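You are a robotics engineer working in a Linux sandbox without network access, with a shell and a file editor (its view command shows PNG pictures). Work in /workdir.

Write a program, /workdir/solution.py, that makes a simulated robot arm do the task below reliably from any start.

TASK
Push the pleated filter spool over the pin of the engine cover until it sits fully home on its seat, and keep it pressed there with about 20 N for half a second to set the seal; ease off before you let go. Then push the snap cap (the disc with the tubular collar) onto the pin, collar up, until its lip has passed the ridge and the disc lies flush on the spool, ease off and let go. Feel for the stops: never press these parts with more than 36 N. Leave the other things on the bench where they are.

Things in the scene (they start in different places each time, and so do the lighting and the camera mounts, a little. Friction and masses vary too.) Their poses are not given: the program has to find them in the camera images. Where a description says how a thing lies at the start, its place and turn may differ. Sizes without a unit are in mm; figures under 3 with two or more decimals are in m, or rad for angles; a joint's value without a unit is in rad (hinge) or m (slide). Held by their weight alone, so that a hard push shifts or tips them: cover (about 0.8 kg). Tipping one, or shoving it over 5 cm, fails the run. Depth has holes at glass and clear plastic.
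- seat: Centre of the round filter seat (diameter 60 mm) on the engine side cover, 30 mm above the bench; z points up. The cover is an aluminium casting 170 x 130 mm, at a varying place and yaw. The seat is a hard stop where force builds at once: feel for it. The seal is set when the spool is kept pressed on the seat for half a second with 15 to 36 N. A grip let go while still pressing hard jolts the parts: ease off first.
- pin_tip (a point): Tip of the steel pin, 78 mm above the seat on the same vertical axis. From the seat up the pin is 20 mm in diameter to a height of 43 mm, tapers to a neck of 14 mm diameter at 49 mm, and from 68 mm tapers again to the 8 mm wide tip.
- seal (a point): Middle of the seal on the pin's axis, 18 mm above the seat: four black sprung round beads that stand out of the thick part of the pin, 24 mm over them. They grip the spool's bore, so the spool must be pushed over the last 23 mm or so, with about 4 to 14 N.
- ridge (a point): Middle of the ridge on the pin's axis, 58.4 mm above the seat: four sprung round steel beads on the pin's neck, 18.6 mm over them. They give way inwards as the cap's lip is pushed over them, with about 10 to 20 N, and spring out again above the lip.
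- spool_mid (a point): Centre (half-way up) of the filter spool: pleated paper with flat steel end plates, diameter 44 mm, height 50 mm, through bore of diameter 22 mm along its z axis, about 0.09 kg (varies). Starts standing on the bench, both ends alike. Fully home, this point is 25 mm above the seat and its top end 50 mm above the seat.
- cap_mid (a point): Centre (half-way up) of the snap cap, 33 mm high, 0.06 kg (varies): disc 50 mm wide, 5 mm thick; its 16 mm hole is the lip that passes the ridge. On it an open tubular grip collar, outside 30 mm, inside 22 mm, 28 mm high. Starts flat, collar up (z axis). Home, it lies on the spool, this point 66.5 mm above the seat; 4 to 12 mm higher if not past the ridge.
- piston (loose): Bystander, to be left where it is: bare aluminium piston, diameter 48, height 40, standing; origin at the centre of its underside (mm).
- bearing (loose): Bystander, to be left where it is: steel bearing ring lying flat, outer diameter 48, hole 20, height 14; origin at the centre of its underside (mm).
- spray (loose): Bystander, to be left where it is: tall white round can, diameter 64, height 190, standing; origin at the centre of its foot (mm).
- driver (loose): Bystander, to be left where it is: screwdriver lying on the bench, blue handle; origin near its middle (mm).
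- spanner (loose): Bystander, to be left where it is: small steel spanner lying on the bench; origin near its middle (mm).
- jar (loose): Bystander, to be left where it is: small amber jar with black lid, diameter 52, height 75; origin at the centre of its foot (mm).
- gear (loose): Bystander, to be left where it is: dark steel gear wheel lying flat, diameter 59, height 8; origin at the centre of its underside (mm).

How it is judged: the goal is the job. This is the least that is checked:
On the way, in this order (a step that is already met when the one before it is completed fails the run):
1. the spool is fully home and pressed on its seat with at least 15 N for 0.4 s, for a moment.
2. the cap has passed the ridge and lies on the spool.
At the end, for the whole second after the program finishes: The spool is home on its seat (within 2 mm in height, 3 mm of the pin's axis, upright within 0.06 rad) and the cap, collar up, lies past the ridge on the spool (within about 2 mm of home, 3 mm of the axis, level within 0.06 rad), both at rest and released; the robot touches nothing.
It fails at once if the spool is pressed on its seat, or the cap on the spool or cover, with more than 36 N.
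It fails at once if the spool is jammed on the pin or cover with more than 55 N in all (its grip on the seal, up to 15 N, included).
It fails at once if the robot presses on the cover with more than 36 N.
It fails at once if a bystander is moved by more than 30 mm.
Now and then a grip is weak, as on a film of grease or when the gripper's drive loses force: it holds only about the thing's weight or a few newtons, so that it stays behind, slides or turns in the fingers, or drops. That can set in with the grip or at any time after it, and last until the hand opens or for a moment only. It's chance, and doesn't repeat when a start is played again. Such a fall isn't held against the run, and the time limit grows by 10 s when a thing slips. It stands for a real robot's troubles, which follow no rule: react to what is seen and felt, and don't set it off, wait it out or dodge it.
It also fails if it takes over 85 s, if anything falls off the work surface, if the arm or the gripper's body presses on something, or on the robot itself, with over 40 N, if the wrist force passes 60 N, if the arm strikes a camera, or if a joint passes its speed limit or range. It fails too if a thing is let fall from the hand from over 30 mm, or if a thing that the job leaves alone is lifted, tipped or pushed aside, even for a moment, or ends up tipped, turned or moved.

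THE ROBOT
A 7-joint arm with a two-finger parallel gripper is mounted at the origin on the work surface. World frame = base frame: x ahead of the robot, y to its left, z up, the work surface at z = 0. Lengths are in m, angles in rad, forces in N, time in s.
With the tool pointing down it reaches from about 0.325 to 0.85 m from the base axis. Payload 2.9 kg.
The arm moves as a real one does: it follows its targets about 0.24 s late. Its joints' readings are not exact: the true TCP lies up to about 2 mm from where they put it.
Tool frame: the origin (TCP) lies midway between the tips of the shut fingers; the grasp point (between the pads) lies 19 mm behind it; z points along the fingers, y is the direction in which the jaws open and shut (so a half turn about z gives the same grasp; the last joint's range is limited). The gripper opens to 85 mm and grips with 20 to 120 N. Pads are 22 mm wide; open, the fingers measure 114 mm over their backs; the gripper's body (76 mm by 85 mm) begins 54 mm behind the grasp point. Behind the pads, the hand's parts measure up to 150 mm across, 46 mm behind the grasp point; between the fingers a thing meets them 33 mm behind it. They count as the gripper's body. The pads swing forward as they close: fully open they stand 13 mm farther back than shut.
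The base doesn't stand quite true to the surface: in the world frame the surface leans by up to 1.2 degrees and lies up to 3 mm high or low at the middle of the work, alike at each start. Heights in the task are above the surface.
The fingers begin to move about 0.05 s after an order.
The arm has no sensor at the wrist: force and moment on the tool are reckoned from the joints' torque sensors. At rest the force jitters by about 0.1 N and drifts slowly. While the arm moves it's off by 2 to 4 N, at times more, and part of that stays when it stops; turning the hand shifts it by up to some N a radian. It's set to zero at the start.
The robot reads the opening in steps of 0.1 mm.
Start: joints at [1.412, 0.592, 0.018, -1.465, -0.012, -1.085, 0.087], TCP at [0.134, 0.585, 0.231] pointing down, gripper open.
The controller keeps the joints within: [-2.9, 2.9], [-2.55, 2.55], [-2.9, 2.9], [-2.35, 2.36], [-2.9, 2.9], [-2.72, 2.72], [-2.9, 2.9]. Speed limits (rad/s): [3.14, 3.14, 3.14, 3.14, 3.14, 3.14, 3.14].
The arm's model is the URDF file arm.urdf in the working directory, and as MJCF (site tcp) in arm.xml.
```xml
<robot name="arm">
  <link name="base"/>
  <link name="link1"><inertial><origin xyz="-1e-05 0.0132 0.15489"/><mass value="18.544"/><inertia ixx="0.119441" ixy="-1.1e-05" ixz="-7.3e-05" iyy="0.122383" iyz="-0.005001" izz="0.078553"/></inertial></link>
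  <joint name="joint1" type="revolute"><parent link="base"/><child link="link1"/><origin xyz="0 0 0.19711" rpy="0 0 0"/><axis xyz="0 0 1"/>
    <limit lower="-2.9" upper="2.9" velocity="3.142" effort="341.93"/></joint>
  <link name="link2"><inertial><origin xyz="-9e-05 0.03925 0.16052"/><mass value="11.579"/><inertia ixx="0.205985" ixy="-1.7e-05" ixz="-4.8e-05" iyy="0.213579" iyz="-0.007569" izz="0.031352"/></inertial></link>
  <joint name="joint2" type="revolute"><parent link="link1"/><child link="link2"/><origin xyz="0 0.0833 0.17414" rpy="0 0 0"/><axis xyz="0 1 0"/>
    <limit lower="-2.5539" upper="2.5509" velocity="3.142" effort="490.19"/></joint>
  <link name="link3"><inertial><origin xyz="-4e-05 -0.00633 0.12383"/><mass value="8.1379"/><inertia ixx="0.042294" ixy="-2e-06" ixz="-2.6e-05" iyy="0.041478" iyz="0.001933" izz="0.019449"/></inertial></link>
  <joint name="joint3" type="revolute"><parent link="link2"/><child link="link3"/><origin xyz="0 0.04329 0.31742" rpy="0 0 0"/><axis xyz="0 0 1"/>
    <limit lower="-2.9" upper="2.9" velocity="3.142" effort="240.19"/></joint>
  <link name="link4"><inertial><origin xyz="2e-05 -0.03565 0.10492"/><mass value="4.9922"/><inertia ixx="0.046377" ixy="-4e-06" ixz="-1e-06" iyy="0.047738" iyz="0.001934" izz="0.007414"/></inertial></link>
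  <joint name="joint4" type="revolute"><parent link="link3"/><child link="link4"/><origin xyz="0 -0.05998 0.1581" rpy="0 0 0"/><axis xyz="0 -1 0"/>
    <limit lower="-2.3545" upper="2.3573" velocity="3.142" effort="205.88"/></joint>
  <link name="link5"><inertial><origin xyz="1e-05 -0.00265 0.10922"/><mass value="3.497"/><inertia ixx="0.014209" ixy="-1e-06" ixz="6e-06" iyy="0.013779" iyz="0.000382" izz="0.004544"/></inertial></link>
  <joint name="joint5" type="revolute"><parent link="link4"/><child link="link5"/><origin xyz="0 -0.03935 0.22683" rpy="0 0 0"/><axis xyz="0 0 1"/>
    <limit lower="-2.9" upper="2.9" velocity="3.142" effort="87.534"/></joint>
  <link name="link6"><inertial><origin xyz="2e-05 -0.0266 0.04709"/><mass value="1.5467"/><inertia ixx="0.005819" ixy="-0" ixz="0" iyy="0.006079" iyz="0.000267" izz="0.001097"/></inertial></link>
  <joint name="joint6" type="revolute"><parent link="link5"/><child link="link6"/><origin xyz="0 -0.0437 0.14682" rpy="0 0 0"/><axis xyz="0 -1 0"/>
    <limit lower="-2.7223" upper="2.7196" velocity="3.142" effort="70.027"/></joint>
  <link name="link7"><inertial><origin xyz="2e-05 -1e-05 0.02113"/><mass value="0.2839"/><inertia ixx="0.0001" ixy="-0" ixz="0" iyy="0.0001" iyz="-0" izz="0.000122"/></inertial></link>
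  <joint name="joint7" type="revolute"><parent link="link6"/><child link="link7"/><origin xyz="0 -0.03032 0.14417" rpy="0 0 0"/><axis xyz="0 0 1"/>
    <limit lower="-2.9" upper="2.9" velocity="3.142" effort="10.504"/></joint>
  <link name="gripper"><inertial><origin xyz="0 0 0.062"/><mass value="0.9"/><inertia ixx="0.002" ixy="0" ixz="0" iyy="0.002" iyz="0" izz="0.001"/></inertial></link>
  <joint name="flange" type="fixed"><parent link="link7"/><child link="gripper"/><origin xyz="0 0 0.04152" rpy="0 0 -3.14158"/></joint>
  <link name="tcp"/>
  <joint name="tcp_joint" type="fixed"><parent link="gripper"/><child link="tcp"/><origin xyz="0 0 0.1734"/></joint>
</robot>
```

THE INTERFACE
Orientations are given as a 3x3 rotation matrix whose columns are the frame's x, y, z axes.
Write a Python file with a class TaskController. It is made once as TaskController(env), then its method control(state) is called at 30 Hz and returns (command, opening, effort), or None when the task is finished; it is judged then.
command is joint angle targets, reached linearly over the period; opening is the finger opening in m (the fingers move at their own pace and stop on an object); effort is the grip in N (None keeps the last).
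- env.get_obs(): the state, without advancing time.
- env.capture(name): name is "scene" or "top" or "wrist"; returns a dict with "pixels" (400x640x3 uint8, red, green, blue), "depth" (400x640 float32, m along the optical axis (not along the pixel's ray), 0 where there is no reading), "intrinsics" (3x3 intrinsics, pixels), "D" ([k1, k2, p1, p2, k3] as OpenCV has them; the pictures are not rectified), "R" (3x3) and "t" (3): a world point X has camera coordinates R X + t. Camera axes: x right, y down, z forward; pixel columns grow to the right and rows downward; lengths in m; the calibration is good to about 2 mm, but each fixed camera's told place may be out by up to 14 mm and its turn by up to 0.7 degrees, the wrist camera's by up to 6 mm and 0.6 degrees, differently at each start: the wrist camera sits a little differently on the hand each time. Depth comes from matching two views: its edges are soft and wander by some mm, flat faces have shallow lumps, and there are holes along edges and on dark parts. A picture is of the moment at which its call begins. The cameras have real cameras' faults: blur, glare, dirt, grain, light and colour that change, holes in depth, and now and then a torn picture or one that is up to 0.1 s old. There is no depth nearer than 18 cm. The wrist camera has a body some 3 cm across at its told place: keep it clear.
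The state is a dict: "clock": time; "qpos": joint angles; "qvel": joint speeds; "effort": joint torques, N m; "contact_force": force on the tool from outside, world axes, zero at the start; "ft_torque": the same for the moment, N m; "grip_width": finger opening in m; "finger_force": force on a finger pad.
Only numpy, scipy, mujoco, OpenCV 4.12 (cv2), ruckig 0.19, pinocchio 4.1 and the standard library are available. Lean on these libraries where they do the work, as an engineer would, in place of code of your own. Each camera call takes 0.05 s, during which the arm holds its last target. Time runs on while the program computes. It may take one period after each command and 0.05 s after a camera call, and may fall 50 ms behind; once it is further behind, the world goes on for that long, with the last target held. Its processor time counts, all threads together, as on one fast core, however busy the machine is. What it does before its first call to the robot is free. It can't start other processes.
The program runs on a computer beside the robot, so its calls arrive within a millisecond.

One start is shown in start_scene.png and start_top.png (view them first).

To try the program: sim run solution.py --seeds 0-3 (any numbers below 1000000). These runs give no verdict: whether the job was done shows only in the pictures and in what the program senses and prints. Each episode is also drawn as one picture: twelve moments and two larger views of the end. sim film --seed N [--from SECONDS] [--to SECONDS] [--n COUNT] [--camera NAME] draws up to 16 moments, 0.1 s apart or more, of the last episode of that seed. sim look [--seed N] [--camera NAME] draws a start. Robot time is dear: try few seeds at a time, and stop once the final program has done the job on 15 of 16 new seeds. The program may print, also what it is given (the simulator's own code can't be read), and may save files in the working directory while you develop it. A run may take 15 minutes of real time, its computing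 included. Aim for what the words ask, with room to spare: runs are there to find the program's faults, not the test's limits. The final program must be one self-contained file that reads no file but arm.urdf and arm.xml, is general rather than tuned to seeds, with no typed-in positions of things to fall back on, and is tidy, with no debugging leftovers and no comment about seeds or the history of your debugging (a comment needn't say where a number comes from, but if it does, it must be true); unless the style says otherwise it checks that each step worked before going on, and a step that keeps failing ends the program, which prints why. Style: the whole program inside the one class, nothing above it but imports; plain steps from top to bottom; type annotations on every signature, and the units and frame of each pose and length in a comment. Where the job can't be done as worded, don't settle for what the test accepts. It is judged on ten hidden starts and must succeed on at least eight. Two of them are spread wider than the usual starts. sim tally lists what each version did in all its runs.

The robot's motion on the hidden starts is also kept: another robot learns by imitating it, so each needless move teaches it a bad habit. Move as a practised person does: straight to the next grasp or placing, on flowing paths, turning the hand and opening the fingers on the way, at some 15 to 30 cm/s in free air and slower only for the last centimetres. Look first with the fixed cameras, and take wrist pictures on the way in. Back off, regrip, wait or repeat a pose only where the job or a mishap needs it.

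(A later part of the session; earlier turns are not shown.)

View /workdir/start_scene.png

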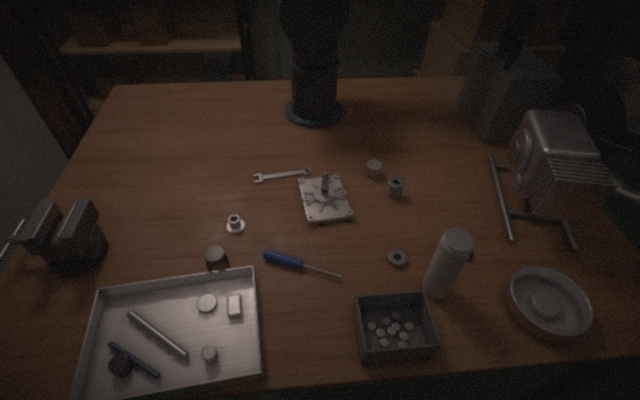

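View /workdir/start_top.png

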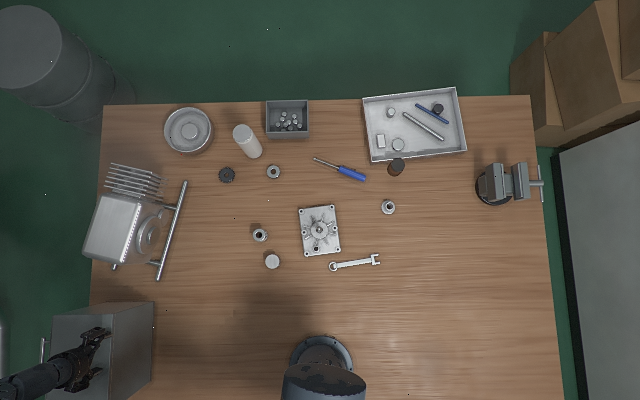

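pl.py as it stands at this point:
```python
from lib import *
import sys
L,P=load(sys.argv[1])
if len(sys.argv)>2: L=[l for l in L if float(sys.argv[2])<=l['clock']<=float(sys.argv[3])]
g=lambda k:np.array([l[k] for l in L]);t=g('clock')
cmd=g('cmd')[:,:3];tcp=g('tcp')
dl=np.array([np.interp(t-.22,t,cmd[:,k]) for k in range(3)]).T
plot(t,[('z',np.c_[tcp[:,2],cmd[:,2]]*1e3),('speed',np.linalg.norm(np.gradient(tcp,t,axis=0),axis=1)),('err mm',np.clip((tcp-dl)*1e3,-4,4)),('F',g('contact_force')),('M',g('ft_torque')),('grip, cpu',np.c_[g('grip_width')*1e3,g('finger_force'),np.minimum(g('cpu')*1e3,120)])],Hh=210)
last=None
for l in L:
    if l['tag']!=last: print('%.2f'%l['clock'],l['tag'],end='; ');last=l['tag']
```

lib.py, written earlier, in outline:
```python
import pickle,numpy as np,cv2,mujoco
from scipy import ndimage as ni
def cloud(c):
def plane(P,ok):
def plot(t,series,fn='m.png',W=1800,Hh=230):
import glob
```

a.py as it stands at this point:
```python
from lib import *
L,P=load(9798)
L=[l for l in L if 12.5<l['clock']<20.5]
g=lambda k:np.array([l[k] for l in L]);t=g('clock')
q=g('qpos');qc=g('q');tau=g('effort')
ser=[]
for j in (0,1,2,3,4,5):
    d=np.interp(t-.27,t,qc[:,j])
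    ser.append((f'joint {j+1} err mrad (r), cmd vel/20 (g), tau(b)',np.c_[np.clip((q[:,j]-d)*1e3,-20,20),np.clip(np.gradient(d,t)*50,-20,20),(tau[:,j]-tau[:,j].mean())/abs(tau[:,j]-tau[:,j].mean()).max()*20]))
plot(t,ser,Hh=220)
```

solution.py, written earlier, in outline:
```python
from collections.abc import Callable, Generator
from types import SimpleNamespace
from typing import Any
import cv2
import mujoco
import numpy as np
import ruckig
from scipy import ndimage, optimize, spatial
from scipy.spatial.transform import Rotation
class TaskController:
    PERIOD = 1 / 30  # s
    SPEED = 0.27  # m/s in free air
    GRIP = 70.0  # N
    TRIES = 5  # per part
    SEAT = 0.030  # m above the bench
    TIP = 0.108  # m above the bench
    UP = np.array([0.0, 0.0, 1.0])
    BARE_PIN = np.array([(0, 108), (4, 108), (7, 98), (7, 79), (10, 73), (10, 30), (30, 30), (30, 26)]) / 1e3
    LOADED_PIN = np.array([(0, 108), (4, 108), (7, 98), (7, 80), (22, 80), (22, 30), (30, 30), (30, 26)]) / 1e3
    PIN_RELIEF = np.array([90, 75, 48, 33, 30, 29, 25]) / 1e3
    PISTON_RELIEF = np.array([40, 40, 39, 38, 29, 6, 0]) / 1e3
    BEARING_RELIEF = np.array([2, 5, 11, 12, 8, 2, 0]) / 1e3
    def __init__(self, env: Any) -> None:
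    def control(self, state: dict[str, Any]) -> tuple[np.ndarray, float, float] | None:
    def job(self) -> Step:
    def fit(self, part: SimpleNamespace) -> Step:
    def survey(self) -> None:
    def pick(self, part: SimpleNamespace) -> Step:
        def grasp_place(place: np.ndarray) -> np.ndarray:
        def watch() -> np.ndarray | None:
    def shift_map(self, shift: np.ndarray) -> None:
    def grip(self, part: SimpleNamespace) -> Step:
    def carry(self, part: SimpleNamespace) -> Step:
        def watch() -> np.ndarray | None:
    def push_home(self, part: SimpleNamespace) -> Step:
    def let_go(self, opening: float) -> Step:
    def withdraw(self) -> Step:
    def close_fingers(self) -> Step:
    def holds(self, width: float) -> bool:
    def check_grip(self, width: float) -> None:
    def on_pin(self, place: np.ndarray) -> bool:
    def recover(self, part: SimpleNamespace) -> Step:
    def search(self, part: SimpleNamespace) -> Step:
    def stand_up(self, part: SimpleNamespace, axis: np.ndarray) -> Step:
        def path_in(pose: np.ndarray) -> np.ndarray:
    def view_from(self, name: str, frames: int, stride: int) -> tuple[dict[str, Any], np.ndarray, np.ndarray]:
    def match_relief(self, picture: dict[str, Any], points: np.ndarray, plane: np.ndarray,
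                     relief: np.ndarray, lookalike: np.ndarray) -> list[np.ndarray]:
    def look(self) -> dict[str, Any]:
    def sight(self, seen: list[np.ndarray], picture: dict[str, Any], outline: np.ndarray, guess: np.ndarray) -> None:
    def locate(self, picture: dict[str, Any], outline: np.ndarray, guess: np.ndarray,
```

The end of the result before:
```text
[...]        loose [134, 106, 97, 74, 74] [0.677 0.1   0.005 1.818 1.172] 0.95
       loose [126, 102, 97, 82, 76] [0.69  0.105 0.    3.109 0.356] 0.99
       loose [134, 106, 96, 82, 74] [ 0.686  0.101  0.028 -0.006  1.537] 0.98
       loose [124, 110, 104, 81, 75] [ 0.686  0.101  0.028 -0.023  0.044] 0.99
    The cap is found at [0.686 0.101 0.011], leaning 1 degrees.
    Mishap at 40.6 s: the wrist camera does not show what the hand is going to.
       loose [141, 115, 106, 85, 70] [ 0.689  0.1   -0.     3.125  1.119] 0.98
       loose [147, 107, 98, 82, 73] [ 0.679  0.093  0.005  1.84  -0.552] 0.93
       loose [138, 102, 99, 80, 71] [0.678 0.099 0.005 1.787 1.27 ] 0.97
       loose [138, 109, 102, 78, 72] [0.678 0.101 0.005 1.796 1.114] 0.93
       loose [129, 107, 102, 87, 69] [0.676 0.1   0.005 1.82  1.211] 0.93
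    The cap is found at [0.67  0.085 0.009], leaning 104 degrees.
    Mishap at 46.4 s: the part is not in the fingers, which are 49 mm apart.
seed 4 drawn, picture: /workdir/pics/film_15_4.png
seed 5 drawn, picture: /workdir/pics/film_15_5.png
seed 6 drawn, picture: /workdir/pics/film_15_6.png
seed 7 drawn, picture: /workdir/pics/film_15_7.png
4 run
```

```bash
cd /workdir; python pl.py 12331; cat > a.py <<'E'
from lib import *
ims=[]
for n,ts in ((12331,(16.8,17.2,18.92,19.1,19.28,23.5)),(12329,(5.9,6.4,8.3,9.93,20.9,21.24))):
    L,P=load(n)
    for t in ts:
        tt,tag,p=min(P,key=lambda x:abs(x[0]-t));im=cv2.resize(p['pixels'][190:350,240:400,::-1],None,fx=2,fy=2);cv2.putText(im,'%.2f %s'%(tt,tag),(2,14),0,.5,(0,255,255));ims.append(im)
cv2.imwrite('m2.png',np.vstack([np.hstack(ims[:6]),np.hstack(ims[6:])]))
E
python a.py
```

View /workdir/m.png

View /workdir/m2.png

```text
0.00 fit/pick/follow; 3.85 fit/pick/settle; 4.38 fit/pick/grip/close_fingers; 4.70 fit/pick/grip/close_fingers/wait; 4.77 fit/carry/follow; 6.98 fit/push_home; 12.17 fit/let_go; 13.58 fit/pick/follow; 16.62 fit/pick/settle; 16.75 fit/pick/grip/close_fingers; 17.07 fit/pick/grip/close_fingers/wait; 17.13 fit/carry/follow; 19.68 fit/carry/settle; 19.95 fit/push_home; 23.60 fit/let_go; 25.05 fit/withdraw/follow; 25.85 fit/withdraw/settle; 25.95 ;
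```

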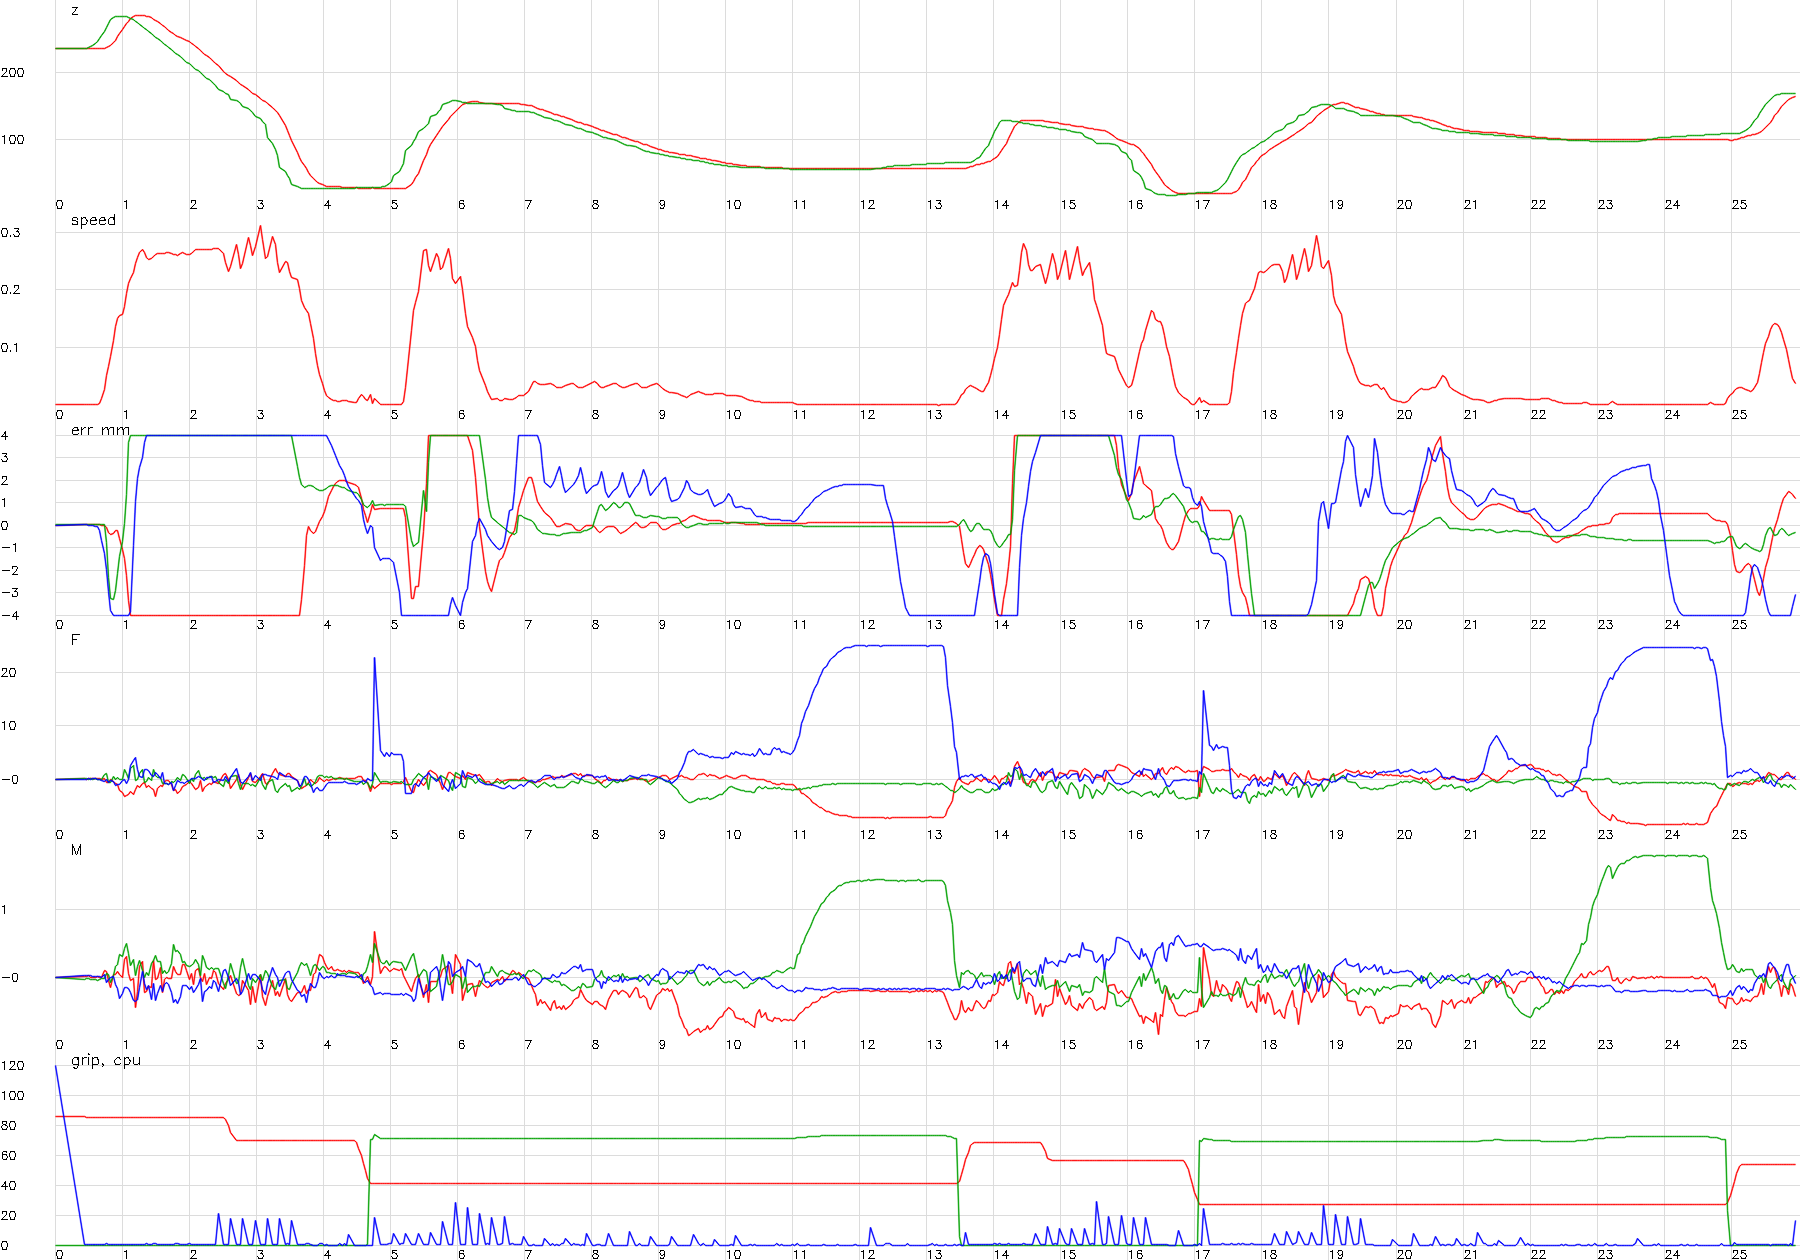

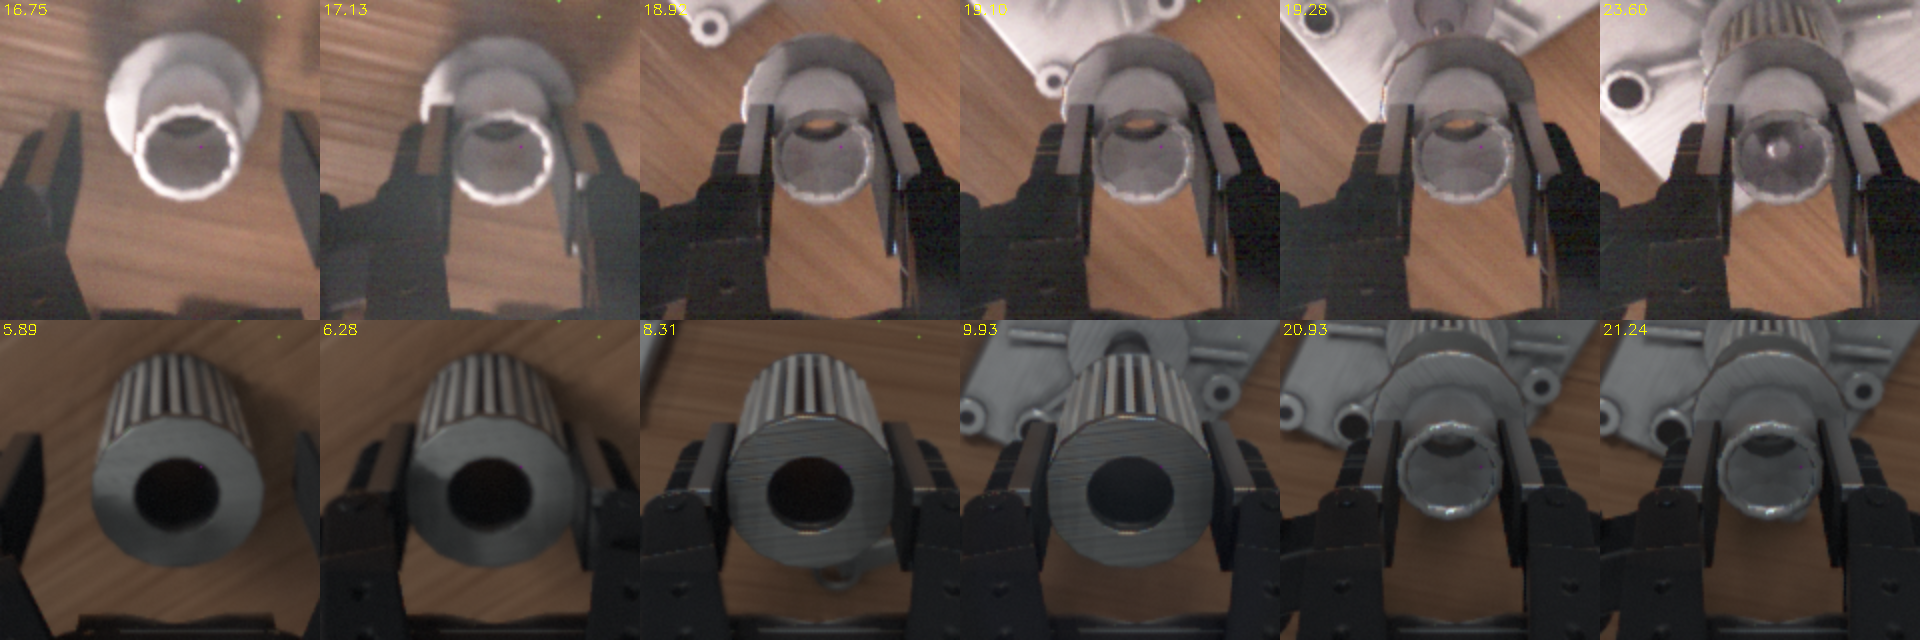

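```bash
cd /workdir; cat > a.py <<'E'
from lib import *
ser=[]
for n in (12326,12325,12331,12329):
    L,P=load(n);g=lambda k:np.array([l[k] for l in L]);t=g('clock');tag=g('tag');cmd=g('cmd');tcp=g('tcp');q=g('qpos');qc=g('q');F=g('contact_force')
    idx=np.where(tag=='fit/push_home')[0];st=idx[np.r_[True,np.diff(idx)>1]]
    for s in st:
        k=np.arange(s-6,s+50,4);e=(tcp[k,:2]-cmd[s,:2])*1e3
        print(n,'dz',((tcp[k,2]-cmd[s,2])*1e3+8).round(0));print('    lat',np.linalg.norm(e,axis=1).round(1))
        print('    dq/dz',((qc[s+30]-qc[s])/(cmd[s,2]-cmd[s+30,2])).round(2),' worst joint err',(lambda E:E[abs(E).argmax(0),range(7)])((q[s+6:s+50]-np.array([np.interp(t[s+6:s+50]-.21,t,qc[:,j]) for j in range(7)]).T)*1e3).round(1))
    idx=np.where(tag=='fit/let_go')[0];en=idx[np.r_[np.diff(idx)>1,True]]
    for s in en:
        k=np.arange(s-12,s+14,2);print('   ease z',((tcp[k,2]-tcp[s-20,2])*1e3).round(1),'\n        F',F[k,2].round(0),'\n        w',(g('grip_width')[k]*1e3).round(0))
E
python a.py
cat > rim.py <<'E'
from lib import *
import solution
T=solution.TaskController
parts=dict(spool=dict(h=.05,rim=(.011,.0215),foot=(.0215,.05)),cap=dict(h=.033,rim=(.011,.0145),foot=(.0245,.028)))
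def score(p,tried,turn,edges,mode):
    grey=cv2.GaussianBlur(np.sqrt(p['pixels'].astype(np.float32)),(0,0),.8)
    if mode=='grey': grey=grey.mean(2,keepdims=True)
    pts=[];nrm=[]
    for r,dz,span,n in edges:
        a=np.linspace(-span,span,n,endpoint=False)+span/n;u=np.c_[np.cos(a),np.sin(a),0*a];pts.append(u*r+[0,0,dz]);nrm.append(u)
    pts=np.vstack(pts);nrm=np.vstack(nrm)
    C=np.vstack([pts+.0007*nrm,pts-.0007*nrm])@turn.T
    px=T.project(p,tried[:,None]+C).astype(np.float32)
    s=cv2.remap(grey,px,None,1).reshape(len(tried),2,len(pts),-1)
    return np.sqrt(np.linalg.norm(s[:,0]-s[:,1],axis=-1)/s.shape[-1]**.5+.05).mean(1)
pi=np.pi
V={'spool':[[(.011,0,pi,40),(.0215,0,pi,40)],[(.011,0,pi,40),(.0215,0,pi,40),(.0215,.05,1.1,20)],[(.011,0,pi,40),(.0215,0,pi,40),(.022,.05,1.1,20)]],
'cap':[[(.011,0,pi,40),(.0145,0,pi,40)],[(.011,0,pi,40),(.0145,0,pi,40),(.0245,.028,1.4,40)],[(.012,0,pi,40),(.0145,0,pi,40),(.0245,.028,1.4,40)],[(.0145,0,pi,40),(.0245,.028,1.4,40)],[(.0148,0,pi,40),(.025,.028,1.4,40)],[(.012,0,pi,20),(.0148,0,pi,40),(.025,.028,1.4,40)]]}
runs={12326:([-.2,.2,27],[-.3,.4,18.2]),12325:([-.6,2.2,24],[-.8,2.3,14.8]),12331:([-.9,2.3,20],[-.5,2,13]),12329:([-2.3,-1.1,23.3],[-.6,-.8,14.6])}
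for n,ih in runs.items():
    L,P=load(n);tags=[min(L,key=lambda l:abs(l['clock']-t))for t,_,_ in P]
    for name,h,w in(('spool',ih[0],.0415),('cap',ih[1],.0275)):
        pics=[p for (t,_,p),l in zip(P,tags) if abs(l['grip_width']-w)<.002 and l['finger_force']>30]
        for edges in V[name]:
          o=''
          for mode in('grey','rgb'):
            pos,turn=pics[0]['tool'];c=np.array(h)/1e3-[0,0,parts[name]['h']]
            G=c+np.mgrid[-3:3.1:.25,-3:3.1:.25,0:1].reshape(3,-1).T/1e3;c2=G[score(pics[0],pos+G@turn.T,turn,edges,mode).argmax()]
            dz=np.arange(-24,24,.25)/1e3;M=[];D=[]
            for p in pics:
                pos,turn=p['tool'];s=score(p,pos+(c2+dz[:,None]*[0,0,1])@turn.T,turn,edges,mode);M.append(s[abs(dz)<.0015].max()/s[abs(dz)>.003].max());D.append(dz[s.argmax()]*1e3)
            o+=' | %s d%s margin %.2f slide %.1f..%.1f'%(mode,((c2-c)*1e3)[:2].round(1),min(M),min(D),max(D))
          print(n,name,len(pics),o)
E
python rim.py
```

```text
12326 dz [ 25.  14.   9.   9.   4.   0.  -6. -10. -17. -21. -27. -31. -38. -42.]
    lat [6.8 2.9 1.2 0.8 0.4 0.1 0.1 0.1 0.3 0.4 0.4 0.5 0.3 0.3]
    dq/dz [ 0.02  1.58  0.   -0.58 -0.05  2.16  0.04]  worst joint err [-0.9 -4.7 -0.9  1.8  1.7 -6.5 -0.5]
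12326 dz [ 30.  18.  10.   9.   5.   0.  -6. -10. -14. -15. -17. -18. -20. -21.]
    lat [7.9 2.8 1.1 0.6 0.3 0.1 0.1 0.2 0.1 0.1 0.3 0.4 0.4 0.4]
    dq/dz [ 0.02  1.59  0.   -0.57 -0.05  2.16  0.04]  worst joint err [ 1.4 -4.1 -0.3  1.6  1.4 -6.1 -0.9]
   ease z [-0.   0.   0.   0.1  0.1  0.1  0.1  1.8  3.6  5.4  6.8  8.3 10.7] 
        F [27. 27. 25. 15.  6. -1.  0.  0.  0.  1.  0.  0. -1.] 
        w [41. 41. 41. 41. 41. 43. 52. 62. 68. 68. 68. 68. 68.]
   ease z [ 0.   0.   0.   0.1  0.1  0.1  0.5  2.1  3.9  5.5  6.7  8.  10.5] 
        F [26. 25. 22. 15.  7. -0.  1.  1.  1.  1.  0. -0.  0.] 
        w [27. 27. 27. 27. 27. 29. 38. 48. 54. 54. 54. 54. 54.]
12325 dz [  9.   9.   9.   8.   5.   2.  -4. -10. -16. -21. -27. -31. -38. -42.]
    lat [4.4 2.3 1.6 1.7 1.1 2.3 3.1 1.  0.5 0.7 0.6 0.5 0.4 0.4]
    dq/dz [ 0.    1.29  0.   -0.57 -0.04  1.87  0.03]  worst joint err [-0.2 -3.8 -0.8  8.   0.8 -6.  -0.2]
12325 dz [ 10.   9.   9.   9.   5.   1.  -4.  -9. -13. -15. -17. -18. -19. -21.]
    lat [5.8 2.5 0.7 0.1 1.3 2.5 3.  1.2 0.5 0.2 0.1 0.2 0.3 0.1]
    dq/dz [ 0.    1.3   0.   -0.56 -0.04  1.86  0.03]  worst joint err [ 0.5 -3.  -0.5  7.6  1.  -5.1 -0.9]
   ease z [ 0.   0.   0.   0.1  0.1  0.  -0.3  1.1  3.4  5.6  7.4  9.1 11.6] 
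        F [23. 23. 22. 15.  7. -2. -1. -1. -1. -1. -1. -1. -2.] 
        w [42. 42. 42. 42. 42. 43. 52. 62. 68. 68. 68. 68. 68.]
   ease z [-0.  -0.  -0.   0.   0.1  0.  -0.3  1.3  3.5  5.5  7.2  8.8 11.6] 
        F [22. 21. 20. 13.  8.  1.  0.  0.  1.  0. -0. -0. -1.] 
        w [28. 28. 28. 28. 28. 29. 39. 49. 54. 54. 54. 54. 54.]
12331 dz [ 20.  19.  16.  11.   5.   1.  -6. -10. -17. -21. -27. -32. -38. -42.]
    lat [1.6 1.6 2.1 0.9 0.5 0.4 0.3 0.3 0.2 0.8 0.9 1.  0.4 0.4]
    dq/dz [ 0.    1.39  0.   -0.57 -0.06  1.96  0.04]  worst joint err [ 0.2 -5.5 -1.1  1.7  2.7 -5.9 -1.6]
12331 dz [ 11.   9.   9.   8.   5.   2.  -4.  -9. -13. -15. -17. -17. -19. -21.]
    lat [5.2 2.6 1.1 0.5 1.5 2.7 3.2 1.  0.5 0.3 0.8 0.9 0.9 0.7]
    dq/dz [ 0.    1.39  0.   -0.56 -0.06  1.96  0.04]  worst joint err [ 0.1 -3.3 -0.7  7.6 -0.7 -5.7 -0.1]
   ease z [-0.  -0.   0.   0.1  0.1  0.  -0.   1.6  3.8  5.8  7.4  8.9 11.4] 
        F [25. 25. 23. 14.  6.  0.  0.  1.  1.  1.  1.  0. -0.] 
        w [41. 41. 41. 41. 41. 43. 52. 62. 68. 68. 68. 68. 68.]
   ease z [-0.   0.  -0.   0.   0.1  0.1 -0.2  1.1  3.1  5.   6.7  8.2 10.7] 
        F [25. 22. 21. 15.  8.  0.  1.  1.  1.  1.  2.  1.  1.] 
        w [27. 27. 27. 27. 27. 28. 38. 47. 54. 54. 54. 54. 54.]
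12329 dz [  9.   9.   9.   8.   5.   1.  -5. -10. -16. -21. -27. -31. -38. -42.]
    lat [6.5 2.5 0.8 0.2 1.6 2.9 3.4 1.2 0.7 0.4 0.2 0.1 0.2 0.2]
    dq/dz [ 0.01  1.57  0.   -0.58 -0.07  2.15  0.06]  worst joint err [-0.5 -4.6 -0.8  7.8  0.9 -6.6 -0.2]
12329 dz [ 22.  14.   9.   9.   4.   0.  -6. -10. -14. -15. -17. -18. -20. -21.]
    lat [5.9 2.6 1.2 0.8 0.5 0.4 0.4 0.5 0.5 0.5 0.5 0.4 0.4 0.5]
    dq/dz [ 0.01  1.58  0.   -0.57 -0.07  2.15  0.06]  worst joint err [ 1.1 -3.9  0.4  1.6  1.7 -6.  -1.3]
   ease z [-0.   0.   0.   0.1  0.2  0.2  0.8  2.8  4.6  6.2  7.4  8.6 10.9] 
        F [25. 25. 21. 12.  4. -2.  0.  0.  0.  1.  0.  0. -0.] 
        w [41. 41. 41. 41. 41. 43. 52. 62. 68. 68. 68. 68. 68.]
   ease z [-0.  -0.  -0.   0.1  0.1  0.1  0.   1.3  3.   4.8  6.1  7.6 10. ] 
        F [26. 25. 23. 15.  8. -1.  0.  1.  0.  0. -0. -0. -1.] 
        w [28. 28. 28. 28. 28. 29. 38. 48. 54. 54. 54. 54. 54.]
12326 spool 19  | grey d[0.5 0.2] margin 1.31 slide -0.5..0.0 | rgb d[0.5 0.2] margin 1.30 slide -0.5..0.0
12326 spool 19  | grey d[0.2 0.2] margin 1.26 slide 0.0..0.2 | rgb d[0.2 0.2] margin 1.26 slide 0.0..0.2
12326 spool 19  | grey d[0.5 0.2] margin 1.26 slide -0.5..-0.2 | rgb d[0.2 0.2] margin 1.28 slide 0.0..0.2
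12326 cap 15  | grey d[ 0.5 -0.2] margin 1.29 slide -0.8..0.0 | rgb d[ 0.5 -0.2] margin 1.28 slide -0.8..0.0
12326 cap 15  | grey d[0.5 0. ] margin 1.19 slide -0.5..0.2 | rgb d[ 0.5 -0.2] margin 1.18 slide -0.5..0.0
12326 cap 15  | grey d[ 0.2 -0.2] margin 1.04 slide -0.2..1.5 | rgb d[ 0.2 -0.2] margin 1.05 slide -0.2..1.5
12326 cap 15  | grey d[0.5 0. ] margin 0.98 slide -0.5..4.8 | rgb d[0.5 0. ] margin 0.98 slide -0.5..4.5
12326 cap 15  | grey d[0.2 0. ] margin 1.01 slide -2.0..1.8 | rgb d[0.2 0. ] margin 1.01 slide -2.0..1.8
12326 cap 15  | grey d[0.2 0. ] margin 1.06 slide -1.0..1.2 | rgb d[0.2 0. ] margin 1.07 slide -0.8..1.2
12325 spool 19  | grey d[ 1.2 -0.5] margin 1.22 slide -0.8..0.2 | rgb d[ 1.2 -0.5] margin 1.21 slide -0.8..0.2
12325 spool 19  | grey d[ 1.2 -0.8] margin 1.22 slide -0.8..0.2 | rgb d[ 1.  -0.8] margin 1.22 slide -0.5..0.5
12325 spool 19  | grey d[ 1.  -0.8] margin 1.19 slide -0.5..0.5 | rgb d[ 1.  -0.8] margin 1.20 slide -0.5..0.5
12325 cap 15  | grey d[ 1.  -0.5] margin 1.01 slide -1.0..0.2 | rgb d[ 1.  -0.5] margin 1.01 slide -1.0..0.0
12325 cap 15  | grey d[ 0.8 -0.8] margin 1.00 slide -7.2..0.5 | rgb d[ 1.  -0.8] margin 1.00 slide -2.0..-0.2
12325 cap 15  | grey d[ 0.8 -0.8] margin 0.98 slide -7.2..1.5 | rgb d[ 0.8 -0.8] margin 0.99 slide -7.2..1.2
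12325 cap 15  | grey d[ 0.8 -0.8] margin 0.90 slide -24.0..1.2 | rgb d[ 0.8 -0.8] margin 0.91 slide -24.0..0.5
12325 cap 15  | grey d[ 0.2 -0.8] margin 0.89 slide -6.5..2.0 | rgb d[ 0.2 -0.8] margin 0.91 slide -6.5..1.0
12325 cap 15  | grey d[ 0.2 -0.8] margin 0.94 slide -6.5..0.2 | rgb d[ 0.2 -0.8] margin 0.94 slide -1.8..11.0
12331 spool 23  | grey d[ 1.8 -0.3] margin 1.30 slide -0.2..0.2 | rgb d[ 1.8 -0.3] margin 1.32 slide -0.2..0.0
12331 spool 23  | grey d[ 1.8 -0.3] margin 1.29 slide -0.2..0.2 | rgb d[ 1.5 -0.3] margin 1.30 slide 0.0..0.2
12331 spool 23  | grey d[ 1.5 -0.3] margin 1.30 slide 0.0..0.5 | rgb d[ 1.5 -0.3] margin 1.30 slide 0.0..0.2
12331 cap 17  | grey d[ 0.5 -0.2] margin 0.86 slide -6.5..0.8 | rgb d[ 0.5 -0.2] margin 0.84 slide -6.8..0.5
12331 cap 17  | grey d[ 0.2 -0.2] margin 0.82 slide -10.8..1.5 | rgb d[ 0.2 -0.2] margin 0.81 slide -10.8..1.2
12331 cap 17  | grey d[ 0.5 -0.8] margin 0.78 slide -6.8..1.5 | rgb d[ 0.5 -0.8] margin 0.78 slide -7.2..1.2
12331 cap 17  | grey d[ 0.2 -0.2] margin 0.86 slide -14.5..2.2 | rgb d[ 0.2 -0.2] margin 0.84 slide -14.5..2.2
12331 cap 17  | grey d[-0.2  0.3] margin 0.80 slide -14.5..3.0 | rgb d[-0.2  0. ] margin 0.81 slide -14.2..3.0
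12331 cap 17  | grey d[-0.2  0.7] margin 0.81 slide -13.5..2.8 | rgb d[ 0.2 -0.8] margin 0.86 slide -15.0..1.5
12329 spool 19  | grey d[ 1.2 -0.2] margin 1.02 slide -2.2..1.2 | rgb d[ 1.2 -0.2] margin 1.00 slide -2.2..1.0
12329 spool 19  | grey d[ 1.  -0.2] margin 1.05 slide -1.8..1.2 | rgb d[ 1.2 -0.2] margin 0.97 slide -2.2..1.0
12329 spool 19  | grey d[ 1.2 -0.2] margin 1.01 slide -2.2..1.0 | rgb d[ 1.2 -0.2] margin 0.98 slide -2.2..1.0
12329 cap 15  | grey d[2. 0.] margin 0.95 slide -2.5..0.5 | rgb d[2. 0.] margin 0.95 slide -2.5..0.0
12329 cap 15  | grey d[1.7 0. ] margin 1.01 slide -2.2..0.5 | rgb d[1.7 0. ] margin 1.00 slide -2.2..0.5
12329 cap 15  | grey d[ 1.5 -0.5] margin 1.03 slide -1.2..1.5 | rgb d[ 1.5 -0.5] margin 1.02 slide -1.2..1.5
12329 cap 15  | grey d[1.7 0. ] margin 0.98 slide -2.5..1.0 | rgb d[1.7 0. ] margin 0.98 slide -2.5..1.0
12329 cap 15  | grey d[1.2 0. ] margin 1.05 slide -2.0..1.5 | rgb d[1.2 0.2] margin 1.03 slide -2.0..1.5
12329 cap 15  | grey d[ 1.2 -0.3] margin 1.03 slide -2.2..2.0 | rgb d[ 1.2 -0.3] margin 1.02 slide -2.2..2.0
```

```bash
cd /workdir; cat > rim2.py <<'E'
exec(open('rim.py').read().split('pi=np.pi')[0])
pi=np.pi
def prof(p,c,arcs,dz,w=.0006):
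    im=cv2.GaussianBlur(np.sqrt(p['pixels'].astype(np.float32)),(0,0),.7)
    pos,turn=p['tool'];out=[]
    for r,z,mid,span in arcs:
        a=mid+np.linspace(-span,span,16);u=np.c_[np.cos(a),np.sin(a),0*a]
        C=np.vstack([u*(r+w),u*(r-w)])+[0,0,z]
        px=T.project(p,pos+((c+dz[:,None]*[0,0,1])[:,None]+C)@turn.T).astype(np.float32)
        s=cv2.remap(im,px,None,1).reshape(len(dz),2,16,3)
        out.append(np.median(s[:,0]-s[:,1],axis=1))
    return np.array(out)
A={'spool':[[(.011,0,0,.9),(.011,0,pi,.9),(.0215,0,0,.7),(.0215,0,pi,.7),(.0215,.05,0,.7)]],
'cap':[[(.011,0,0,.8),(.011,0,pi,.8),(.0145,0,0,.7),(.0145,0,pi,.7),(.0245,.028,0,.9)],[(.0145,0,pi,.7),(.0245,.028,0,.9)],[(.0145,0,pi,.7),(.0245,.028,0,.9),(.0145,.028,0,.9),(.0145,0,0,.7)]]}
runs={12326:([-.2,.2,27],[-.3,.4,18.2]),12325:([-.6,2.2,24],[-.8,2.3,14.8]),12331:([-.9,2.3,20],[-.5,2,13]),12329:([-2.3,-1.1,23.3],[-.6,-.8,14.6])}
dz=np.arange(-20,20.1,.25)/1e3;rows=[]
for n,ih in runs.items():
    L,P=load(n);tags=[min(L,key=lambda l:abs(l['clock']-t))for t,_,_ in P];row=[]
    for name,h,w in(('spool',ih[0],.0415),('cap',ih[1],.0275)):
        pics=[p for (t,_,p),l in zip(P,tags) if abs(l['grip_width']-w)<.002 and l['finger_force']>30]
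        c=np.array(h)/1e3-[0,0,parts[name]['h']]+[.001,0,0]
        for arcs in A[name]:
            E=np.array([np.linalg.norm(prof(p,c,arcs,dz),axis=-1) for p in pics]) # pic, arc, dz
            S=np.log(ni.maximum_filter1d(E,3,axis=-1)+.1).mean(1);z0=dz[S[0].argmax()]
            print(n,name,len(arcs),'z0 %.1f'%(z0*1e3),'range',(dz[S.argmax(1)].min()*1e3).round(1),(dz[S.argmax(1)].max()*1e3).round(1),'margin',(S[:,abs(dz-z0)<.0015].max(1)-S[:,abs(dz-z0)>.003].max(1)).min().round(2))
            if len(arcs)==5: row.append(cv2.resize(np.clip(E.transpose(1,0,2).reshape(-1,len(dz))**.5*170,0,255).astype(np.uint8),(644,300),interpolation=0))
    rows.append(np.hstack(row))
cv2.imwrite('m.png',np.vstack(rows))
E
python rim2.py
```

View /workdir/m.png

```text
12326 spool 5 z0 -1.2 range -2.8 -0.5 margin 0.48
12326 cap 5 z0 -1.2 range -1.5 -0.5 margin 0.79
12326 cap 2 z0 -0.8 range -0.8 4.5 margin -1.71
12326 cap 4 z0 -1.2 range -6.2 -0.2 margin -0.49
12325 spool 5 z0 0.0 range -0.8 0.5 margin 0.47
12325 cap 5 z0 -0.2 range -19.8 0.5 margin -0.15
12325 cap 2 z0 -0.8 range -18.0 4.2 margin -1.31
12325 cap 4 z0 -1.0 range -19.8 0.2 margin -0.52
12331 spool 5 z0 1.0 range 0.0 1.2 margin 0.55
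12331 cap 5 z0 -1.0 range -11.5 0.0 margin -0.68
12331 cap 2 z0 -0.5 range -17.0 4.8 margin -0.42
12331 cap 4 z0 -1.2 range -16.8 0.0 margin -0.77
12329 spool 5 z0 0.2 range -1.8 1.8 margin -0.06
12329 cap 5 z0 1.5 range -1.0 2.0 margin -0.22
12329 cap 2 z0 1.0 range -1.2 5.8 margin -0.07
12329 cap 4 z0 1.8 range -1.0 2.2 margin -0.2
```

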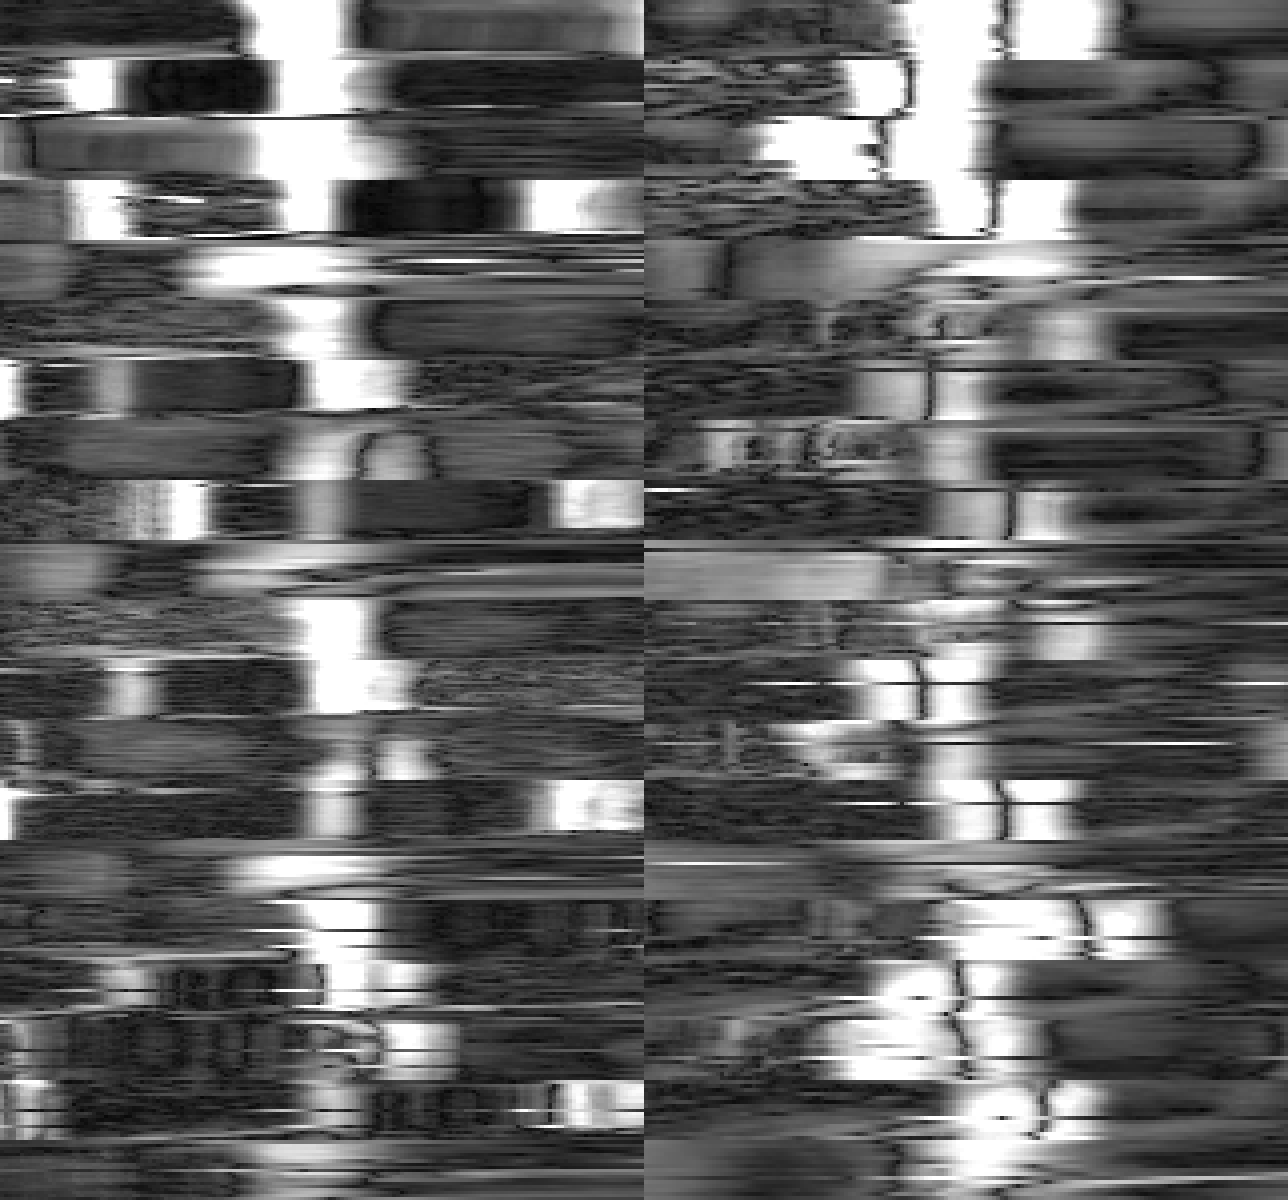

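```bash
cd /workdir; cat > rim2.py <<'E'
exec(open('rim.py').read().split('pi=np.pi')[0])
pi=np.pi
def samp(p,c,pts,dz,s1,s2):
    g=np.log(cv2.cvtColor(p['pixels'],cv2.COLOR_RGB2GRAY).astype(np.float32)+8)
    im=cv2.GaussianBlur(g,(0,0),s1)-cv2.GaussianBlur(g,(0,0),s2);im=np.tanh(im/.06)
    pos,turn=p['tool']
    px=T.project(p,pos+((c+dz[:,None]*[0,0,1])[:,None]+pts)@turn.T).astype(np.float32)
    s=cv2.remap(im,px,None,1);s-=s.mean(1,keepdims=True);return s/np.linalg.norm(s,axis=1,keepdims=True)
def disc(r0,r1,ym):
    G=np.mgrid[-r1:r1:.0008,-r1:r1:.0008,0:1].reshape(3,-1).T;r=np.hypot(G[:,0],G[:,1]);return G[(r>r0)&(r<r1)&(abs(G[:,1])<ym)]
runs={12326:([-.2,.2,27],[-.3,.4,18.2]),12325:([-.6,2.2,24],[-.8,2.3,14.8]),12331:([-.9,2.3,20],[-.5,2,13]),12329:([-2.3,-1.1,23.3],[-.6,-.8,14.6])}
dz=np.arange(-20,20.1,.25)/1e3;rows=[]
for n,ih in runs.items():
    L,P=load(n);tags=[min(L,key=lambda l:abs(l['clock']-t))for t,_,_ in P];row=[]
    for name,h,w in(('spool',ih[0],.0415),('cap',ih[1],.0275)):
        pics=[p for (t,_,p),l in zip(P,tags) if abs(l['grip_width']-w)<.002 and l['finger_force']>30]
        c=np.array(h)/1e3-[0,0,parts[name]['h']]+[.001,0,0];R=parts[name]['rim'][1]
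        o=''
        for r0,ro,ym,s1,s2 in((0,.002,.7,1,3),(.008,.002,.7,1,3),(.008,.002,.7,1.5,5),(.008,.001,.8,1.2,4)):
            pts=disc(r0,R+ro,R*ym);ref=samp(pics[0],c,pts,np.zeros(1),s1,s2)[0]
            S=np.array([samp(p,c,pts,dz,s1,s2)@ref for p in pics[1:]]);b=dz[S.argmax(1)]*1e3
            o+=' | %.1f..%.1f min %.2f marg %.2f'%(b.min(),b.max(),S.max(1).min(),(S[:,abs(dz)<.0015].max(1)-S[:,abs(dz)>.003].max(1)).min())
        print(n,name,o)
E
python rim2.py
```

```text
12326 spool  | -0.2..0.0 min 0.48 marg 0.15 | -0.2..0.0 min 0.49 marg 0.14 | -0.2..1.0 min 0.46 marg 0.10 | -0.2..0.2 min 0.51 marg 0.13
12326 cap  | -0.5..0.0 min 0.73 marg 0.37 | -0.5..0.0 min 0.81 marg 0.45 | -0.5..0.2 min 0.84 marg 0.31 | -0.5..0.0 min 0.82 marg 0.40
12325 spool  | -0.2..0.2 min 0.34 marg 0.17 | -0.2..0.2 min 0.43 marg 0.19 | -0.2..0.5 min 0.41 marg 0.15 | -0.2..0.2 min 0.44 marg 0.18
12325 cap  | -20.0..-0.2 min 0.03 marg -0.23 | -20.0..7.0 min 0.09 marg -0.29 | -1.2..7.0 min 0.00 marg -0.21 | -19.5..6.8 min 0.02 marg -0.22
12331 spool  | -0.2..0.5 min 0.34 marg 0.13 | -0.2..0.5 min 0.44 marg 0.16 | -0.2..1.0 min 0.41 marg 0.08 | -0.2..0.2 min 0.48 marg 0.14
12331 cap  | -6.5..0.2 min 0.39 marg -0.41 | -5.8..0.5 min 0.41 marg -0.48 | -6.0..0.8 min 0.47 marg -0.43 | -5.8..0.5 min 0.44 marg -0.38
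12329 spool  | -2.5..1.8 min 0.32 marg -0.03 | -2.5..2.0 min 0.41 marg -0.04 | -4.8..1.5 min 0.34 marg -0.05 | -2.5..1.8 min 0.35 marg -0.03
12329 cap  | -2.8..0.5 min 0.57 marg -0.16 | -2.8..0.5 min 0.64 marg -0.16 | -2.8..0.2 min 0.61 marg -0.14 | -2.8..0.5 min 0.63 marg -0.19
```

```bash
cd /workdir; cat > a.py <<'E'
from lib import *
for n in (12326,12325,12331,12329):
    L,P=load(n)
    M=np.array([(-p['R'].T@p['t']-p['tool'][0])@p['tool'][1] for _,_,p in P])*1e3;m=np.median(M,0)
    print(n,len(P),m,[(round(P[i][0],2),(M[i]-m).round(1)) for i in np.where(np.linalg.norm(M-m,axis=1)>.3)[0]])
E
python a.py
sed -i "s/^    L,P=load(n);tags/    L,P=load(n);p0=P[-1][2] if n!=12329 else P[20][2];Mc=(-p0['R'].T@p0['t']-p0['tool'][0])@p0['tool'][1];MR=p0['R']@p0['tool'][1]\n    for _,_,p in P: tn=p['R'].T@MR;p['tool']=(-p['R'].T@p['t']-tn@Mc,tn)\n    tags/" rim.py rim2.py; python rim2.py; python rim.py | cut -c1-70
```

```text
12326 51 [  77.6306   -3.9928 -143.1865] [(15.43, array([-1.3,  9.4,  0.9])), (16.35, array([-3.8,  6. , -2.5])), (21.4, array([-0. , -0. , -0.6]))]
12325 51 [  77.634    -3.9902 -143.1866] [(4.01, array([ -6.7, -17.6,  -5.5])), (15.97, array([ 0.6,  7.6, 14.3])), (16.71, array([-1.3, 20.5, -0.5])), (18.98, array([  0.3, -10.3,   2.8]))]
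12331 60 [  77.6309   -3.9931 -143.186 ] [(2.62, array([  1.8, -15.3,  -4.5])), (2.8, array([  1.5, -15.4,  -5. ])), (19.1, array([-5.7,  1.5,  1.2]))]
12329 89 [  77.6286   -3.9907 -143.185 ] [(6.28, array([-0.4,  0.1,  0.3])), (9.93, array([-0.8,  0.1, -1.9])), (11.51, array([-0.1,  0.5, -1.6])), (21.24, array([-0.1,  0. , -2.4])), (22.51, array([ 0. , -0. , -0.8]))]
12326 spool  | -0.2..0.0 min 0.48 marg 0.15 | -0.2..0.0 min 0.49 marg 0.14 | -0.2..1.0 min 0.46 marg 0.10 | -0.2..0.2 min 0.51 marg 0.13
12326 cap  | -0.5..0.0 min 0.73 marg 0.37 | -0.2..0.2 min 0.81 marg 0.45 | -0.5..0.2 min 0.84 marg 0.31 | -0.5..0.0 min 0.82 marg 0.40
12325 spool  | -0.2..0.2 min 0.34 marg 0.17 | -0.2..0.2 min 0.43 marg 0.19 | -0.2..0.5 min 0.41 marg 0.15 | -0.2..0.2 min 0.45 marg 0.18
12325 cap  | -0.8..-0.2 min 0.44 marg 0.20 | -1.0..7.0 min 0.39 marg -0.11 | -1.2..7.0 min 0.43 marg -0.07 | -1.0..6.8 min 0.36 marg -0.07
12331 spool  | -0.2..0.5 min 0.34 marg 0.13 | -0.2..0.5 min 0.44 marg 0.16 | -0.2..1.0 min 0.41 marg 0.08 | -0.2..0.2 min 0.48 marg 0.14
12331 cap  | 0.0..0.2 min 0.54 marg 0.36 | 0.0..0.5 min 0.48 marg 0.23 | -0.2..0.8 min 0.49 marg 0.25 | -0.2..0.5 min 0.53 marg 0.34
12329 spool  | -0.5..0.8 min 0.33 marg 0.10 | 0.0..0.8 min 0.43 marg 0.14 | -5.5..1.0 min 0.36 marg -0.03 | -1.0..0.8 min 0.38 marg 0.05
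12329 cap  | -0.2..0.5 min 0.57 marg 0.24 | -0.2..0.5 min 0.64 marg 0.21 | -0.5..0.2 min 0.61 marg 0.19 | -0.5..0.5 min 0.63 marg 0.21
12326 spool 19  | grey d[0.5 0.2] margin 1.31 slide -0.5..0.0 | rgb d[
12326 spool 19  | grey d[0.2 0.2] margin 1.26 slide 0.0..0.2 | rgb d[0
12326 spool 19  | grey d[0.2 0.2] margin 1.28 slide 0.0..0.2 | rgb d[0
12326 cap 15  | grey d[ 0.2 -0.2] margin 1.29 slide 0.0..0.2 | rgb d[ 
12326 cap 15  | grey d[0.5 0. ] margin 1.19 slide -0.2..0.2 | rgb d[ 0
12326 cap 15  | grey d[ 0.2 -0.2] margin 1.04 slide 0.0..1.5 | rgb d[ 
12326 cap 15  | grey d[0.5 0. ] margin 0.98 slide -0.2..4.8 | rgb d[0.
12326 cap 15  | grey d[0.2 0. ] margin 1.01 slide -2.0..1.8 | rgb d[0.
12326 cap 15  | grey d[0.2 0. ] margin 1.07 slide -1.0..1.2 | rgb d[0.
12325 spool 19  | grey d[ 1.2 -0.5] margin 1.22 slide -0.8..0.2 | rgb 
12325 spool 19  | grey d[ 1.2 -0.8] margin 1.22 slide -0.8..0.2 | rgb 
12325 spool 19  | grey d[ 1.  -0.8] margin 1.19 slide -0.5..0.5 | rgb 
12325 cap 15  | grey d[ 1.  -0.5] margin 1.12 slide -0.5..0.2 | rgb d[
12325 cap 15  | grey d[ 1.  -0.8] margin 1.05 slide -1.0..0.0 | rgb d[
12325 cap 15  | grey d[ 0.8 -0.8] margin 1.04 slide -1.8..1.5 | rgb d[
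12325 cap 15  | grey d[ 0.8 -0.8] margin 0.98 slide -24.0..1.2 | rgb d
12325 cap 15  | grey d[ 0.2 -0.8] margin 1.00 slide -24.0..2.0 | rgb d
12325 cap 15  | grey d[ 0.  -0.8] margin 1.03 slide -1.2..2.2 | rgb d[
12331 spool 23  | grey d[ 1.8 -0.3] margin 1.30 slide -0.2..0.2 | rgb 
12331 spool 23  | grey d[ 1.8 -0.3] margin 1.29 slide -0.2..0.2 | rgb 
12331 spool 23  | grey d[ 1.5 -0.3] margin 1.30 slide 0.0..0.5 | rgb d
12331 cap 17  | grey d[ 0.5 -0.2] margin 1.20 slide 0.0..0.8 | rgb d[ 
12331 cap 17  | grey d[ 0.2 -0.2] margin 1.12 slide 0.2..1.5 | rgb d[ 
12331 cap 17  | grey d[ 0.5 -0.8] margin 1.05 slide 0.2..1.5 | rgb d[ 
12331 cap 17  | grey d[ 0.2 -0.2] margin 0.99 slide 0.2..2.2 | rgb d[ 
12331 cap 17  | grey d[-0.2  0.3] margin 0.90 slide 1.2..3.0 | rgb d[-
12331 cap 17  | grey d[-0.2  0.7] margin 0.97 slide -0.2..2.8 | rgb d[
12329 spool 19  | grey d[ 1.8 -0.5] margin 1.15 slide -0.8..0.5 | rgb 
12329 spool 19  | grey d[ 1.8 -0.5] margin 1.12 slide -1.0..0.2 | rgb 
12329 spool 19  | grey d[ 1.8 -0.5] margin 1.14 slide -0.8..0.5 | rgb 
12329 cap 15  | grey d[2. 0.] margin 1.21 slide 0.0..0.5 | rgb d[2. 0.
12329 cap 15  | grey d[1.7 0. ] margin 1.15 slide 0.0..0.5 | rgb d[1.7
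12329 cap 15  | grey d[ 1.5 -0.5] margin 1.11 slide 0.0..1.5 | rgb d[ 
12329 cap 15  | grey d[1.7 0. ] margin 1.09 slide -0.2..1.0 | rgb d[1.
12329 cap 15  | grey d[1.2 0. ] margin 1.07 slide 0.2..1.5 | rgb d[1.2
12329 cap 15  | grey d[ 1.2 -0.3] margin 1.03 slide 0.0..2.2 | rgb d[
```

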